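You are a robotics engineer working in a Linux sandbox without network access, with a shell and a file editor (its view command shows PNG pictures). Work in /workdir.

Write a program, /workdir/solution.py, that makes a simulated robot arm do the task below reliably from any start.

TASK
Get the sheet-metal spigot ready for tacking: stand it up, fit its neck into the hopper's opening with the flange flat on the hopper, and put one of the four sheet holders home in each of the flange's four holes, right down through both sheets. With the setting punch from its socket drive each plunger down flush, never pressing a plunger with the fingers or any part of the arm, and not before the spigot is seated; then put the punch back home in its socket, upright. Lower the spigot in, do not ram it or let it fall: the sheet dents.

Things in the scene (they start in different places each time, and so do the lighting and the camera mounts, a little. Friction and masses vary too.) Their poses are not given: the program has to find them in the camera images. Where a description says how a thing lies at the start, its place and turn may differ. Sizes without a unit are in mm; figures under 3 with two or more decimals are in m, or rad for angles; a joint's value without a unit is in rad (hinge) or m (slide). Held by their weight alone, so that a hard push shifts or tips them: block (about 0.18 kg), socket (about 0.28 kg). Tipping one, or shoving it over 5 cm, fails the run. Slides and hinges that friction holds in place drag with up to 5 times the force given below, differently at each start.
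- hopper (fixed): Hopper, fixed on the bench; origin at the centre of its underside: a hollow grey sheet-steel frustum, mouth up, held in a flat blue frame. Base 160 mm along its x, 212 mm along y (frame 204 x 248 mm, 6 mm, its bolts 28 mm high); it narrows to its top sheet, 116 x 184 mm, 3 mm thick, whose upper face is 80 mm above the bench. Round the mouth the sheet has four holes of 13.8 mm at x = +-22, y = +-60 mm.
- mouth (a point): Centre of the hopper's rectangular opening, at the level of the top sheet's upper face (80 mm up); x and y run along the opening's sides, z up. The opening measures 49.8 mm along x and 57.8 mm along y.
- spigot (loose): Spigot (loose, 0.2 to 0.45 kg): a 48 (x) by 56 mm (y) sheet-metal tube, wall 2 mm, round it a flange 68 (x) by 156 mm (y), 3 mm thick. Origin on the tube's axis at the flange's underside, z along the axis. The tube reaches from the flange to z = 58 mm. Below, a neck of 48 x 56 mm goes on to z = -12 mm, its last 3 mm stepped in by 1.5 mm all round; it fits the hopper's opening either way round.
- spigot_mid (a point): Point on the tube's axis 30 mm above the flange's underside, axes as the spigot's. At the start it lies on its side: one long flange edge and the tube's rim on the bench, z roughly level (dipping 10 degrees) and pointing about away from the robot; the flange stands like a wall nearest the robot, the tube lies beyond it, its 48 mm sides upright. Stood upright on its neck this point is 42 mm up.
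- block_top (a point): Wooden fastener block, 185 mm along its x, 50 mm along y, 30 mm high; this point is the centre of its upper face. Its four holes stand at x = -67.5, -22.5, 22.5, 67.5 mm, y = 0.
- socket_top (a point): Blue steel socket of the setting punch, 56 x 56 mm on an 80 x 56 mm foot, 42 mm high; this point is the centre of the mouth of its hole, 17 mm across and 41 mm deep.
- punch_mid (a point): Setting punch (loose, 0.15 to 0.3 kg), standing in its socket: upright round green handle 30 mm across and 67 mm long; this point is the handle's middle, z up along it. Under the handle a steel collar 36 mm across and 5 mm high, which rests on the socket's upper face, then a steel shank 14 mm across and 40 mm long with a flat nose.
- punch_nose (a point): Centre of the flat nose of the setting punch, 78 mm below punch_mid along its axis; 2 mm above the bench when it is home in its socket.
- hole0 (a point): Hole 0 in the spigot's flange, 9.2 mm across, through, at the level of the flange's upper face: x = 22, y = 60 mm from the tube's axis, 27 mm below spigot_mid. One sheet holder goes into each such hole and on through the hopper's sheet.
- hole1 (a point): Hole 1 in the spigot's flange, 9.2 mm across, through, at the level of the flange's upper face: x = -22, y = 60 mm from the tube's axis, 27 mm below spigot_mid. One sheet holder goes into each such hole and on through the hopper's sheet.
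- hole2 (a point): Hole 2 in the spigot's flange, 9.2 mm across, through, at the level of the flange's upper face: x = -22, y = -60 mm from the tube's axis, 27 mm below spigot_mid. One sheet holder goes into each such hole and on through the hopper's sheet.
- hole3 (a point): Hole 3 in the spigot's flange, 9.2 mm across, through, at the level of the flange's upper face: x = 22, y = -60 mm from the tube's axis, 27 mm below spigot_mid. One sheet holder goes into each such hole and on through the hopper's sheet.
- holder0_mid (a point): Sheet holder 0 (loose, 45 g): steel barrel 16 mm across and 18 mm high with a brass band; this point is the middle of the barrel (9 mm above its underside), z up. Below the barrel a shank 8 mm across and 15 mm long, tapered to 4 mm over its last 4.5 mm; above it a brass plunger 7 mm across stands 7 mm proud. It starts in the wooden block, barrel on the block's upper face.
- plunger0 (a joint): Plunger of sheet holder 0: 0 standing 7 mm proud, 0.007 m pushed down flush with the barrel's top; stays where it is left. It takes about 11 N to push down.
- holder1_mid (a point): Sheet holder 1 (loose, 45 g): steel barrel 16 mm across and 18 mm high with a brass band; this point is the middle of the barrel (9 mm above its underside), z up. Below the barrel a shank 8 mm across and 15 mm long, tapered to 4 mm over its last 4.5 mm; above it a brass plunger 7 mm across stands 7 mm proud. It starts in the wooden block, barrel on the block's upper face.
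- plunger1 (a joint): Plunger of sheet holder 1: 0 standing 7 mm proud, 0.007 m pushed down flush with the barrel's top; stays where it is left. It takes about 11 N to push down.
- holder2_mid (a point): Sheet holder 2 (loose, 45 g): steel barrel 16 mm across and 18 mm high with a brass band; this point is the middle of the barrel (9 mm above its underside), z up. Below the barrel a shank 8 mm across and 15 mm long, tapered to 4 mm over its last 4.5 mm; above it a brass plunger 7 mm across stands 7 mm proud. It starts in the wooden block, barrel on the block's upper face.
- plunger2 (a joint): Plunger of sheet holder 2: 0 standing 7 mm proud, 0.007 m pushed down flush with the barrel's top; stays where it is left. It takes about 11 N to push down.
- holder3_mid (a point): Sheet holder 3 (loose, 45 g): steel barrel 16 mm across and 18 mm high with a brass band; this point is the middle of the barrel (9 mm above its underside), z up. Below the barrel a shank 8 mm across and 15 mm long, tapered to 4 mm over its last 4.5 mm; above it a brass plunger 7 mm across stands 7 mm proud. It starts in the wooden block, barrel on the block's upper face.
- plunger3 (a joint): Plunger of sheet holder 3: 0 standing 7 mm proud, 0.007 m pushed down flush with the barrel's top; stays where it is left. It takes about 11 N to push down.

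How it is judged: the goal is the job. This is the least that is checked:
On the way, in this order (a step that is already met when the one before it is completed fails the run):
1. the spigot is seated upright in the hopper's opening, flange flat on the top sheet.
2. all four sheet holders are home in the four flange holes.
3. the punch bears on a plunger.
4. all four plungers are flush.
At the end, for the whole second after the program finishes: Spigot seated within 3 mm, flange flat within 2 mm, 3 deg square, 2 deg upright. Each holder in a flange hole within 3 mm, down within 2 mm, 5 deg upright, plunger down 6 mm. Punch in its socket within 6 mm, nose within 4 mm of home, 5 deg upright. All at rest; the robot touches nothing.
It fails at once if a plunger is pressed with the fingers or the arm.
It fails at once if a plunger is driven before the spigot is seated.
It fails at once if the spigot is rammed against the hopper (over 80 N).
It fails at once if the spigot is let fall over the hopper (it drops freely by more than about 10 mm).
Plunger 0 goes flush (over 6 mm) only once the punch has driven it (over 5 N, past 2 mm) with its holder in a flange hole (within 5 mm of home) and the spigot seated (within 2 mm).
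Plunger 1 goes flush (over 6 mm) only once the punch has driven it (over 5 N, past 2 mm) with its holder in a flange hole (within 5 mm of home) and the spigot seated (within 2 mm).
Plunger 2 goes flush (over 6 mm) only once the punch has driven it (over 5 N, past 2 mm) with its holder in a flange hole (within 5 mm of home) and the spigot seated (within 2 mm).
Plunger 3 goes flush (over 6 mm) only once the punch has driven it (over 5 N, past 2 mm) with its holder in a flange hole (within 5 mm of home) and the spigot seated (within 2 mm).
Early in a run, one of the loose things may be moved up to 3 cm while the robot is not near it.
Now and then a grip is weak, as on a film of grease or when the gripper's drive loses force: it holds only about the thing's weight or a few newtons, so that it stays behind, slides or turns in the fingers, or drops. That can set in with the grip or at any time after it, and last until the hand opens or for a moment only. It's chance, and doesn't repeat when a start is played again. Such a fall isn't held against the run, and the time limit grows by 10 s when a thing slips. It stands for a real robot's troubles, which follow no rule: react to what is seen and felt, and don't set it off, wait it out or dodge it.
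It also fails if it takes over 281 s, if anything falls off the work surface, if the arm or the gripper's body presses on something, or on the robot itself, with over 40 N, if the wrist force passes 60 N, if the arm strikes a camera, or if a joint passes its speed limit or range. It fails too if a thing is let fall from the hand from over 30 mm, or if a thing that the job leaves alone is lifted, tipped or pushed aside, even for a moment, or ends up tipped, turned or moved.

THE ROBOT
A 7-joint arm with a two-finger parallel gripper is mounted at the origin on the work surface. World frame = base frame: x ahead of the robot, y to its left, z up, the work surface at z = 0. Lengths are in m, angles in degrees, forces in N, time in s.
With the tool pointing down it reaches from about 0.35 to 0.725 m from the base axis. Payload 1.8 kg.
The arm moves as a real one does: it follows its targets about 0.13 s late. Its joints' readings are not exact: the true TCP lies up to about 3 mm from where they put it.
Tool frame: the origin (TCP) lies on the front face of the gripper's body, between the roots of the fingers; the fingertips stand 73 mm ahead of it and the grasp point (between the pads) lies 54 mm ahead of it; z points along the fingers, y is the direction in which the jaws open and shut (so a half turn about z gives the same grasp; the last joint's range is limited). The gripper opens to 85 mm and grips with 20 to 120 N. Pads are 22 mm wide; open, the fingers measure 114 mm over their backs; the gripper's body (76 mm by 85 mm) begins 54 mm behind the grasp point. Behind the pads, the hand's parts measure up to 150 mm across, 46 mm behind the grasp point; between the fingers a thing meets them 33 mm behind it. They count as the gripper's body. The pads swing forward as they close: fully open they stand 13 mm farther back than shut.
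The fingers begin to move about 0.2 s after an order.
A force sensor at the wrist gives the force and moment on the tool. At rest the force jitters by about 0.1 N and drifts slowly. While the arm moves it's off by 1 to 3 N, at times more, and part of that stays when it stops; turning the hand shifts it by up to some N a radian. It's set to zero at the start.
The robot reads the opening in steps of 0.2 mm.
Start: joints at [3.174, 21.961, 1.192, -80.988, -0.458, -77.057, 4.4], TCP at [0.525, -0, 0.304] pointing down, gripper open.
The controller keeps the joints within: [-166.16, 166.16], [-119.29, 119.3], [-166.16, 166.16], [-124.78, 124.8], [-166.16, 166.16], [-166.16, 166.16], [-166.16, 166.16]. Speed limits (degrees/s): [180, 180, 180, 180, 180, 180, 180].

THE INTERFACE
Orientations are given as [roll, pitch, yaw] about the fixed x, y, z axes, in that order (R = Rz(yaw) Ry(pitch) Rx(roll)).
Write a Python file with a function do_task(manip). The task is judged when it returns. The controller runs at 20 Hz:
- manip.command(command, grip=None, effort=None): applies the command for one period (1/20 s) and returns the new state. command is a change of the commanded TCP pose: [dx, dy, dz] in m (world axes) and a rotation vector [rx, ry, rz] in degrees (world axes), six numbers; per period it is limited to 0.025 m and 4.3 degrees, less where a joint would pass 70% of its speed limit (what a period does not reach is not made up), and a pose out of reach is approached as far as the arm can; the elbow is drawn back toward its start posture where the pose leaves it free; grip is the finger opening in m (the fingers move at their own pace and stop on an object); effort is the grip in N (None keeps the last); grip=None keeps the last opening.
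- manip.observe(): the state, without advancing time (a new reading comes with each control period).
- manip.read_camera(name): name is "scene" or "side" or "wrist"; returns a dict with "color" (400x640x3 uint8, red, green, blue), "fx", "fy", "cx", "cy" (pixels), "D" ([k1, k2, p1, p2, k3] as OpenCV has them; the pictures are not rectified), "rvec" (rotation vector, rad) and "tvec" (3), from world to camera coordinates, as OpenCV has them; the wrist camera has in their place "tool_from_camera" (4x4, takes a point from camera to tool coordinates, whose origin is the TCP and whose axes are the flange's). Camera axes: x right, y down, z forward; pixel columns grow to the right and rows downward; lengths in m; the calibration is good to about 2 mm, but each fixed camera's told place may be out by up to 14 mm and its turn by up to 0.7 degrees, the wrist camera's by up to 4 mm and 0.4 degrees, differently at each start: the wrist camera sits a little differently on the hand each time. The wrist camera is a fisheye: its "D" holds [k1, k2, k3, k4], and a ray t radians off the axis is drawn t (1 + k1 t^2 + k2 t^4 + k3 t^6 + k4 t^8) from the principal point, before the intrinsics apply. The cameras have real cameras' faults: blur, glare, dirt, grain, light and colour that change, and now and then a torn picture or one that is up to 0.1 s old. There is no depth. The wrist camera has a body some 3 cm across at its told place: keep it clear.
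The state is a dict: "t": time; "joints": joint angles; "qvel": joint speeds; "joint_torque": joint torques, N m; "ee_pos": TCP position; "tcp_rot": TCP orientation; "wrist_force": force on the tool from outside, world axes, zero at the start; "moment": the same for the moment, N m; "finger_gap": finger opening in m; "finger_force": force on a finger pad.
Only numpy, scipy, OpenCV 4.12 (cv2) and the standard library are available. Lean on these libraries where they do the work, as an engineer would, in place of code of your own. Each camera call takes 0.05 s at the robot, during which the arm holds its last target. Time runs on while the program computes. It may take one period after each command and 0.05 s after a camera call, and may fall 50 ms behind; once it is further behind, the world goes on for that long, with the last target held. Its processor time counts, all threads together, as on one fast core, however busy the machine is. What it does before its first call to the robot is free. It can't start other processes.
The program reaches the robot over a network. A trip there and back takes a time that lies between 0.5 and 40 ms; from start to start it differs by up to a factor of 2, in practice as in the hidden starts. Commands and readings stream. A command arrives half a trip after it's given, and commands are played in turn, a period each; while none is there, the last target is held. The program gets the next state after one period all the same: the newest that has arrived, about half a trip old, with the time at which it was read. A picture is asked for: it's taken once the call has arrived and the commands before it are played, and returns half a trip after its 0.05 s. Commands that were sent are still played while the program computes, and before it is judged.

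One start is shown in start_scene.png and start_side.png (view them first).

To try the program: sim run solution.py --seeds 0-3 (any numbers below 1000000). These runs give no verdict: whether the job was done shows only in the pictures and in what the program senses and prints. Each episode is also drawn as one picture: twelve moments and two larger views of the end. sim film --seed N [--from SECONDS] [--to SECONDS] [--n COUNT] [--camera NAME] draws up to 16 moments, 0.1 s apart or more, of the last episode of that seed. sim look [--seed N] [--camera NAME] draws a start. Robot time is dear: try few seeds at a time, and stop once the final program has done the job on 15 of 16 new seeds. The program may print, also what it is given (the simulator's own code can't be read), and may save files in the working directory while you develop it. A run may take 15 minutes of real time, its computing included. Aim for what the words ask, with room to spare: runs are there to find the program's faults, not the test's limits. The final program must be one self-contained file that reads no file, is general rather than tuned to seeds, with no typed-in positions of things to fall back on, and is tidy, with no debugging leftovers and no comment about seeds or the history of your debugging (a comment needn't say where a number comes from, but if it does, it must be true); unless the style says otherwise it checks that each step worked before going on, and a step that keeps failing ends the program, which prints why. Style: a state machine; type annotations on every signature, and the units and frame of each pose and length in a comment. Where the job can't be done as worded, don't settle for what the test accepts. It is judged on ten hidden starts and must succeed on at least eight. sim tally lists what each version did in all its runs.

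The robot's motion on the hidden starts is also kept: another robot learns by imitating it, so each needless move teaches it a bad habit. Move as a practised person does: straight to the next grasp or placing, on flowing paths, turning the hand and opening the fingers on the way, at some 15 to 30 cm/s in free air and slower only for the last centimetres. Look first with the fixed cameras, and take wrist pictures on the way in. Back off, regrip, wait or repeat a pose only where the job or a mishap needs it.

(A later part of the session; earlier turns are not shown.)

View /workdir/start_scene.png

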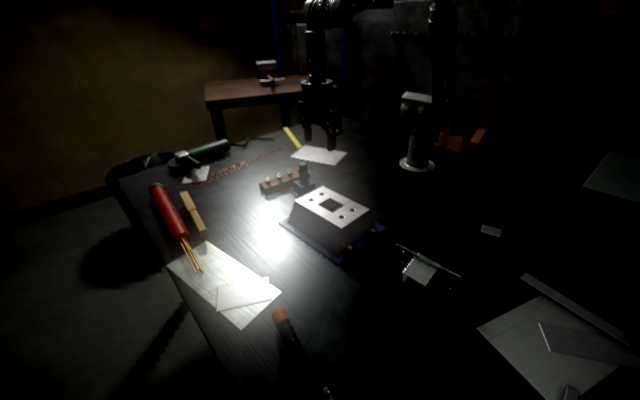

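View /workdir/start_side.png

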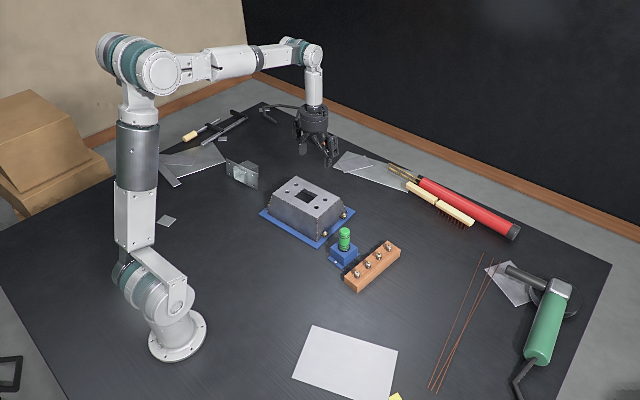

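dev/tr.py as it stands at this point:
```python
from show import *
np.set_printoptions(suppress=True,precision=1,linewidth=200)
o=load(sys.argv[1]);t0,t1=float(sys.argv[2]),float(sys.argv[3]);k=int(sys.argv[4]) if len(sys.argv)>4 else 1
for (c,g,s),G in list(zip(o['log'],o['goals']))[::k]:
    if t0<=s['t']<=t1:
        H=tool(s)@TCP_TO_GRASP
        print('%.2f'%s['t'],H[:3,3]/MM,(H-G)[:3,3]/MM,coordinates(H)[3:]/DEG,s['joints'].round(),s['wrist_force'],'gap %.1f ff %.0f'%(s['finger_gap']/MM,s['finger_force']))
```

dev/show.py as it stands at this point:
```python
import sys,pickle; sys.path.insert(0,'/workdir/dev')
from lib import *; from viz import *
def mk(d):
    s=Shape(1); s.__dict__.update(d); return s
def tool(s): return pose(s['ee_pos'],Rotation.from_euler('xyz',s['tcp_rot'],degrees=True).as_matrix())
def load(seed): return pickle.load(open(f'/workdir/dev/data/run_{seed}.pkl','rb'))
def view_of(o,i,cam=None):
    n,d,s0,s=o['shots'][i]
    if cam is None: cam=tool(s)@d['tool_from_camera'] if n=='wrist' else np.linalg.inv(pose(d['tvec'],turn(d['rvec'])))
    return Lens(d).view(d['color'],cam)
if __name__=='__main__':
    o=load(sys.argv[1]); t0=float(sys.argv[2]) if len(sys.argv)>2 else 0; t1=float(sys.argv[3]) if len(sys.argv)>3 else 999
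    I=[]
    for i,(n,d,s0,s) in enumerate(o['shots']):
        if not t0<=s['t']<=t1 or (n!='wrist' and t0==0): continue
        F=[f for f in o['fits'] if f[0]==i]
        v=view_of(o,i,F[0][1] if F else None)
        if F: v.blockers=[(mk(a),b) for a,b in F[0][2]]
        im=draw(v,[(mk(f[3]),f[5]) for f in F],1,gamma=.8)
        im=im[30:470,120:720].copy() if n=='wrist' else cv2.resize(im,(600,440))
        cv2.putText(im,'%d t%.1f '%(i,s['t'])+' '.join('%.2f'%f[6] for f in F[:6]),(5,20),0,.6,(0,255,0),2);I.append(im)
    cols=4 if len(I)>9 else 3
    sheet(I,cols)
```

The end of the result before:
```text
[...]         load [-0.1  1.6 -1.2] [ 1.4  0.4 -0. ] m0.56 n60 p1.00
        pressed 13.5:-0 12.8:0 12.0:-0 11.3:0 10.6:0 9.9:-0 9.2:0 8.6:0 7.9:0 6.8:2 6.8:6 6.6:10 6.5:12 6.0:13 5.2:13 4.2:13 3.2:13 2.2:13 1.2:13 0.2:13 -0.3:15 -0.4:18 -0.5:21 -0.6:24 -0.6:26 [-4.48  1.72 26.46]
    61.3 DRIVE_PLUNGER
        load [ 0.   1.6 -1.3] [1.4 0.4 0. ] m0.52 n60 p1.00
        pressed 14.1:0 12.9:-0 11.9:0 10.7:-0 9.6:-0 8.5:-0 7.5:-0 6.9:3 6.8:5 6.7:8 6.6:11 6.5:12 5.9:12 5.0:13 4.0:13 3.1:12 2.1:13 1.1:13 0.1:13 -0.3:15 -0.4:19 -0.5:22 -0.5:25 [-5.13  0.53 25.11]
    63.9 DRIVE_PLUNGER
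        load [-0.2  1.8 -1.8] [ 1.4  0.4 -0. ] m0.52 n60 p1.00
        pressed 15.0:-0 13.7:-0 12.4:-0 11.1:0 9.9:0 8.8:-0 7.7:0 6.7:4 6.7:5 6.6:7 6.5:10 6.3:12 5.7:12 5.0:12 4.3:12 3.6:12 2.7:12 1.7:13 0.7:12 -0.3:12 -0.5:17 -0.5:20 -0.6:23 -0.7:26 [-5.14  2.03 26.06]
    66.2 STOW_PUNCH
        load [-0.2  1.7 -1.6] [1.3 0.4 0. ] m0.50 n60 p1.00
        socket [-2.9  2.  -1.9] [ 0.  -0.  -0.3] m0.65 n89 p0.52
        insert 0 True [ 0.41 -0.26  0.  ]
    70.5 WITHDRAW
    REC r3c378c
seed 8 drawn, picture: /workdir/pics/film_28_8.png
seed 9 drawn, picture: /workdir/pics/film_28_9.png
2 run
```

```bash
cd /workdir/dev; python3 tr.py 8 33.8 38 2; python3 show.py 8 33.5 42; cp ../m.png ../m2.png;  python3 show.py 9 9 19; python3 tr.py 9 12 14.4 2
```

View /workdir/m2.png

View /workdir/m.png

View /workdir/pics/film_28_9.png

```text
33.83 [ 481.8 -362.5   64.8] [-0.2 -0.1 10.2] [-80.1   0.   -0. ] [-34.  41.   1. -81.  -1. -59.  47.] [-0.7  3.9 -0.3] gap 32.1 ff 0
33.93 [ 481.7 -362.4   57. ] [-0.3  0.1  4. ] [-80.1   0.   -0. ] [-34.  41.   1. -81.  -1. -58.  47.] [-0.9  3.7 -0.3] gap 32.1 ff 0
34.03 [ 481.8 -362.5   53.8] [-0.2 -0.   0.8] [-80.1   0.   -0. ] [-34.  42.   1. -81.  -1. -57.  47.] [-1.1  3.8 -0.1] gap 32.1 ff 0
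34.13 [ 482.  -362.6   53.2] [-0.  -0.2  0.2] [-80.1  -0.   -0. ] [-34.  42.   1. -81.  -1. -57.  47.] [-0.9  3.8  0.2] gap 32.1 ff 0
34.23 [ 482.1 -362.6   53.1] [ 0.  -0.2  0.1] [-80.1  -0.    0. ] [-34.  42.   1. -81.  -1. -57.  47.] [-1.1  4.   0. ] gap 28.5 ff 0
34.33 [ 482.1 -362.5   53. ] [ 0.  -0.1  0. ] [-80.1  -0.   -0. ] [-34.  42.   1. -81.  -1. -57.  47.] [-0.9  4.3  2.9] gap 13.9 ff 23
34.43 [ 482.1 -362.6   53.1] [ 0.1 -0.2  0.1] [-80.   -0.1  -0. ] [-34.  42.   1. -81.  -1. -57.  47.] [-1.   4.1  3. ] gap 12.6 ff 49
34.60 [ 482.1 -362.6   53.1] [ 0.1 -0.2 -1.6] [-80.1  -0.   -0. ] [-34.  42.   1. -81.  -1. -57.  47.] [-1.1  4.1  2.5] gap 12.6 ff 49
34.70 [ 482.1 -362.6   53.1] [ 0.1 -0.2 -9.2] [-80.1  -0.   -0. ] [-34.  42.   1. -81.  -1. -57.  47.] [-1.1  4.   2.7] gap 12.6 ff 49
34.80 [ 480.2 -360.2   54.8] [ -1.9   1.7 -22.4] [-80.2   0.5  -0.2] [-34.  41.   1. -81.  -1. -58.  47.] [-0.9  4.2 -1.5] gap 12.6 ff 49
34.90 [ 479.2 -360.2   67.1] [ -3.6  -5.1 -29.3] [-80.2   0.4  -0.4] [-34.  40.   2. -81.  -1. -59.  48.] [-1.7  4.1 -1.8] gap 12.6 ff 49
35.00 [ 478.2 -360.    86. ] [ -6.2 -20.1 -29.6] [-80.5   0.1  -0.3] [-34.  39.   2. -80.  -1. -61.  48.] [-1.4  3.7 -0.7] gap 12.6 ff 49
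35.10 [ 479.3 -349.6  105.8] [ -7.4 -30.5 -27. ] [-80.6   0.   -0.4] [-33.  37.   1. -80.  -1. -63.  49.] [-1.7  2.7 -1.8] gap 12.6 ff 49
35.20 [ 485.4 -331.3  125.4] [ -3.8 -35.6 -21.8] [-80.5  -0.2   0.1] [-32.  35.   2. -81.  -1. -64.  51.] [-1.2  3.7 -0.2] gap 12.6 ff 49
35.30 [ 488.1 -309.4  141.3] [ -3.8 -38.1 -18.3] [-80.5  -0.2   0.1] [-30.  33.   2. -81.  -1. -65.  53.] [-1.4  3.5  1.2] gap 12.6 ff 49
35.40 [ 491.2 -284.9  154.6] [ -3.4 -38.8 -15.6] [-80.5  -0.2   0.1] [-27.  31.   2. -82.  -1. -66.  55.] [-0.8  4.3  0.2] gap 12.6 ff 49
35.50 [ 493.8 -260.3  166.1] [ -3.5 -40.  -13.4] [-80.6  -0.2   0.1] [-25.  29.   2. -83.  -1. -67.  57.] [-0.5  4.  -0.7] gap 12.6 ff 49
35.60 [ 496.6 -234.9  176.1] [ -3.5 -40.7 -11.5] [-80.7  -0.2   0.2] [-23.  28.   2. -84.  -1. -68.  60.] [-0.5  3.5 -0.4] gap 12.6 ff 49
35.70 [ 499.7 -208.6  184.7] [ -3.2 -40.8  -9.8] [-80.8  -0.1   0.2] [-20.  26.   2. -85.  -1. -68.  63.] [-1.2  4.3 -1.2] gap 13.0 ff 42
35.80 [ 502.8 -182.   192.2] [ -3.  -40.9  -8.3] [-80.9  -0.1   0.2] [-17.  25.   2. -86.  -1. -69.  66.] [0.5 3.8 0.1] gap 15.1 ff 3
35.90 [ 505.8 -155.3  198.6] [ -2.9 -41.2  -6.7] [-81.   -0.1   0.2] [-15.  24.   2. -86.  -1. -70.  69.] [ 0.2  3.4 -0.7] gap 11.5 ff 49
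36.00 [ 508.8 -128.4  203.9] [ -2.8 -41.4  -5.1] [-81.1  -0.1   0.2] [-12.  23.   3. -87.  -1. -70.  72.] [-0.7  3.5 -0.4] gap 11.5 ff 49
36.10 [ 511.9 -101.3  208.1] [ -2.6 -41.6  -3.3] [-81.1  -0.    0.2] [-10.  23.   3. -87.  -1. -70.  75.] [-1.2  3.1 -0.5] gap 11.5 ff 49
36.20 [515.  -74.1 211. ] [ -2.5 -41.7  -1.3] [-81.2  -0.    0.2] [ -7.  22.   4. -87.  -1. -71.  78.] [-1.1  4.1  0.4] gap 11.5 ff 49
36.30 [517.8 -46.8 212.3] [ -2.6 -41.7   1.1] [-81.2  -0.    0.2] [ -4.  22.   4. -87.  -2. -71.  82.] [-0.7  3.1  0.7] gap 11.5 ff 49
36.40 [520.  -19.3 212.2] [ -3.3 -41.2   4.7] [-81.2   0.    0.2] [ -2.  22.   5. -87.  -2. -71.  85.] [-0.4  3.3 -0. ] gap 11.5 ff 49
36.50 [521.3   7.8 210.4] [ -4.6 -39.   10.5] [-81.1  -0.    0.1] [  1.  22.   5. -87.  -2. -71.  88.] [-1.2  3.7 -0.7] gap 11.5 ff 49
36.60 [523.6  35.  204.5] [ -4.3 -30.3  16.1] [-80.9  -0.    0. ] [  4.  23.   6. -87.  -2. -70.  91.] [-0.5  3.1  0.2] gap 11.5 ff 49
36.70 [527.7  58.6 195.8] [ -1.3 -16.7  21.8] [-80.8   0.3   0.4] [  6.  24.   6. -87.  -2. -69.  93.] [-1.1  5.  -0.6] gap 11.5 ff 49
36.80 [529.9  70.8 183. ] [ 0.6 -7.  21.9] [-80.6   0.1   0.4] [  7.  25.   6. -88.  -3. -67.  94.] [-0.3  4.1 -0.6] gap 11.5 ff 49
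36.90 [529.8  78.7 169. ] [ 0.5  0.8 17.2] [-80.5   0.3   0.3] [  8.  26.   6. -88.  -3. -66.  95.] [-1.2  5.  -0.5] gap 11.5 ff 49
37.00 [530.1  78.  157.7] [ 0.8  0.1 14.2] [-80.3  -0.    0.2] [  8.  26.   6. -89.  -3. -64.  95.] [-1.3  3.5 -0.3] gap 11.5 ff 49
37.10 [530.   76.9 148.2] [ 0.6 -0.9 10. ] [-80.4  -0.1   0.1] [  9.  27.   5. -90.  -3. -63.  95.] [-1.   3.7 -0.5] gap 11.5 ff 49
37.35 [529.8  76.6 138.5] [ 1.  -1.1  3.7] [-80.3  -0.1   0.1] [  9.  28.   5. -91.  -3. -62.  95.] [-0.9  4.  -0.1] gap 11.5 ff 49
37.45 [529.3  77.  136.1] [ 1.2 -0.4  5.2] [-80.2  -0.    0.1] [  9.  28.   5. -91.  -3. -61.  95.] [-0.7  3.9 -0.1] gap 11.5 ff 49
37.55 [528.5  77.2 132.4] [ 1.  -0.   4.9] [-80.2  -0.    0. ] [  9.  28.   5. -91.  -3. -61.  95.] [-1.3  4.2  0.1] gap 11.5 ff 49
37.65 [527.7  77.2 128.7] [0.5 0.  4.1] [-80.1  -0.   -0. ] [  9.  28.   4. -92.  -2. -60.  94.] [-1.4  4.  -0.5] gap 11.5 ff 49
37.75 [527.4  77.2 125.7] [ 0.2 -0.   4.1] [-80.1  -0.   -0. ] [  9.  28.   4. -92.  -2. -60.  94.] [-1.2  4.3 -0.5] gap 11.5 ff 49
37.85 [527.3  77.2 122.7] [0.1 0.  4.1] [-80.1  -0.   -0. ] [  9.  29.   4. -92.  -2. -60.  94.] [-0.7  3.6 -0.3] gap 11.5 ff 49
37.95 [527.3  77.2 119.7] [0.  0.  4.1] [-80.1  -0.   -0. ] [ 10.  29.   4. -92.  -2. -59.  94.] [-1.2  4.1 -0.5] gap 11.5 ff 49
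12.03 [610.7 165.6 212.6] [-9.3 31.6 -4.8] [-3.   0.1  0.1] [ 12.  36.  12. -64.  -7. -81.  26.] [-0.3 -0.6 -3.2] gap 54.9 ff 100
12.13 [616.7 143.2 217. ] [-9.5 32.6 -2.5] [0.6 0.1 0.1] [ 10.  36.  13. -64.  -7. -81.  21.] [-0.7  0.8 -4.7] gap 54.9 ff 100
12.23 [622.7 120.4 220.6] [-9.8 33.1  1.8] [ 3.9 -0.   0.1] [  7.  36.  13. -63.  -7. -82.  15.] [ 0.1 -0.9 -4.3] gap 54.9 ff 100
12.33 [629.2  96.7 223.9] [-8.5 29.   9.6] [ 6.7 -0.3  0. ] [  5.  36.  13. -62.  -8. -82.  10.] [ 0.1  0.7 -2.9] gap 54.9 ff 100
12.43 [635.1  73.7 221.7] [-6.5 20.5 16.9] [ 8.4 -0.4 -0. ] [  3.  36.  13. -62.  -8. -82.   6.] [-0.1  0.4 -3.2] gap 54.9 ff 100
12.53 [640.   51.3 215.4] [-3.3  4.7 23.8] [ 8.6 -0.4 -0.5] [  2.  37.  12. -62.  -8. -81.   4.] [-0.3 -1.1 -4.3] gap 54.9 ff 100
12.63 [646.   38.2 204.9] [ 2.4 -7.6 24.1] [ 8.8 -0.9 -1.2] [  1.  38.  12. -63.  -9. -80.   3.] [ 1.2 -2.1 -3.6] gap 54.9 ff 100
12.73 [644.5  45.  189.5] [ 0.9 -0.8 17.6] [ 8.9 -0.5  0.4] [  1.  38.  12. -64.  -7. -78.   3.] [ 0.2 -0.6 -5.5] gap 54.9 ff 100
12.83 [643.   53.8 177.8] [-0.6  8.  12.8] [10.  -0.1  0.7] [  1.  39.  12. -65.  -7. -77.   2.] [ 0.1  0.9 -5.2] gap 54.9 ff 100
13.07 [643.9  45.1 164.4] [ 0.3 -0.9  3.7] [ 9.4 -0.1  0.1] [  1.  39.  11. -66.  -7. -75.   2.] [-0.4  0.9 -4.2] gap 54.9 ff 100
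13.17 [643.6  41.  163.1] [-0.  -5.2  6.9] [ 9.3  0.  -0.4] [  1.  39.  11. -66.  -7. -75.   2.] [-0.2 -1.5 -3.1] gap 54.9 ff 100
13.27 [643.6  43.9 158.9] [-0.  -2.5  7.7] [ 9.5 -0.  -0.1] [  2.  40.  11. -66.  -7. -75.   2.] [ 0.3 -1.  -3.6] gap 54.9 ff 100
13.37 [643.9  48.6 153.6] [0.2 1.9 7.4] [ 9.6 -0.2  0.3] [  2.  40.  10. -67.  -7. -74.   2.] [-0.3  0.4 -4.2] gap 54.9 ff 100
13.47 [643.9  50.7 148.9] [0.1 3.8 6.2] [ 9.8 -0.2  0.2] [  2.  40.  10. -67.  -7. -73.   2.] [-0.1  0.7 -4.2] gap 54.9 ff 100
13.68 [644.1  46.9 142.7] [ 0.4 -0.2  1.8] [ 9.6 -0.1 -0.1] [  2.  40.  10. -68.  -7. -72.   2.] [ 0.2  0.  -4.2] gap 54.9 ff 100
13.78 [644.2  45.2 141.9] [ 0.7 -2.6  3.6] [ 9.4 -0.1 -0. ] [  2.  40.   9. -68.  -6. -72.   2.] [ 0.   0.2 -3.9] gap 54.9 ff 100
13.88 [644.2  43.5 140.2] [ 1.  -4.9  4.6] [ 9.4 -0.1 -0.2] [  2.  41.   9. -68.  -7. -72.   2.] [ 0.2 -0.6 -3.7] gap 54.9 ff 100
13.98 [643.4  46.7 137.2] [ 0.2 -1.9  3.6] [ 9.4 -0.1  0.1] [  2.  41.   9. -68.  -6. -72.   2.] [ 0.3  0.  -4. ] gap 54.9 ff 100
14.08 [643.1  49.4 135. ] [-0.1  0.8  3.3] [ 9.6 -0.1  0. ] [  3.  41.   9. -68.  -6. -71.   2.] [-0.3  0.3 -3.7] gap 54.9 ff 100
14.18 [642.9  52.2 133.1] [-0.3  3.6  1.5] [ 9.8 -0.1  0.1] [  3.  41.   9. -68.  -6. -71.   2.] [ 0.   0.4 -4.2] gap 54.9 ff 100
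14.28 [642.8  51.8 132.2] [-0.4  3.2  0.6] [ 9.8 -0.   0.1] [  3.  41.   9. -68.  -6. -71.   2.] [-0.2  0.6 -4.5] gap 54.9 ff 100
14.38 [643.2  48.4 132.3] [-0.  -0.2  0.7] [ 9.6 -0.1 -0.1] [  3.  41.   8. -68.  -6. -71.   2.] [ 0.4 -0.4 -4.3] gap 54.9 ff 100
```

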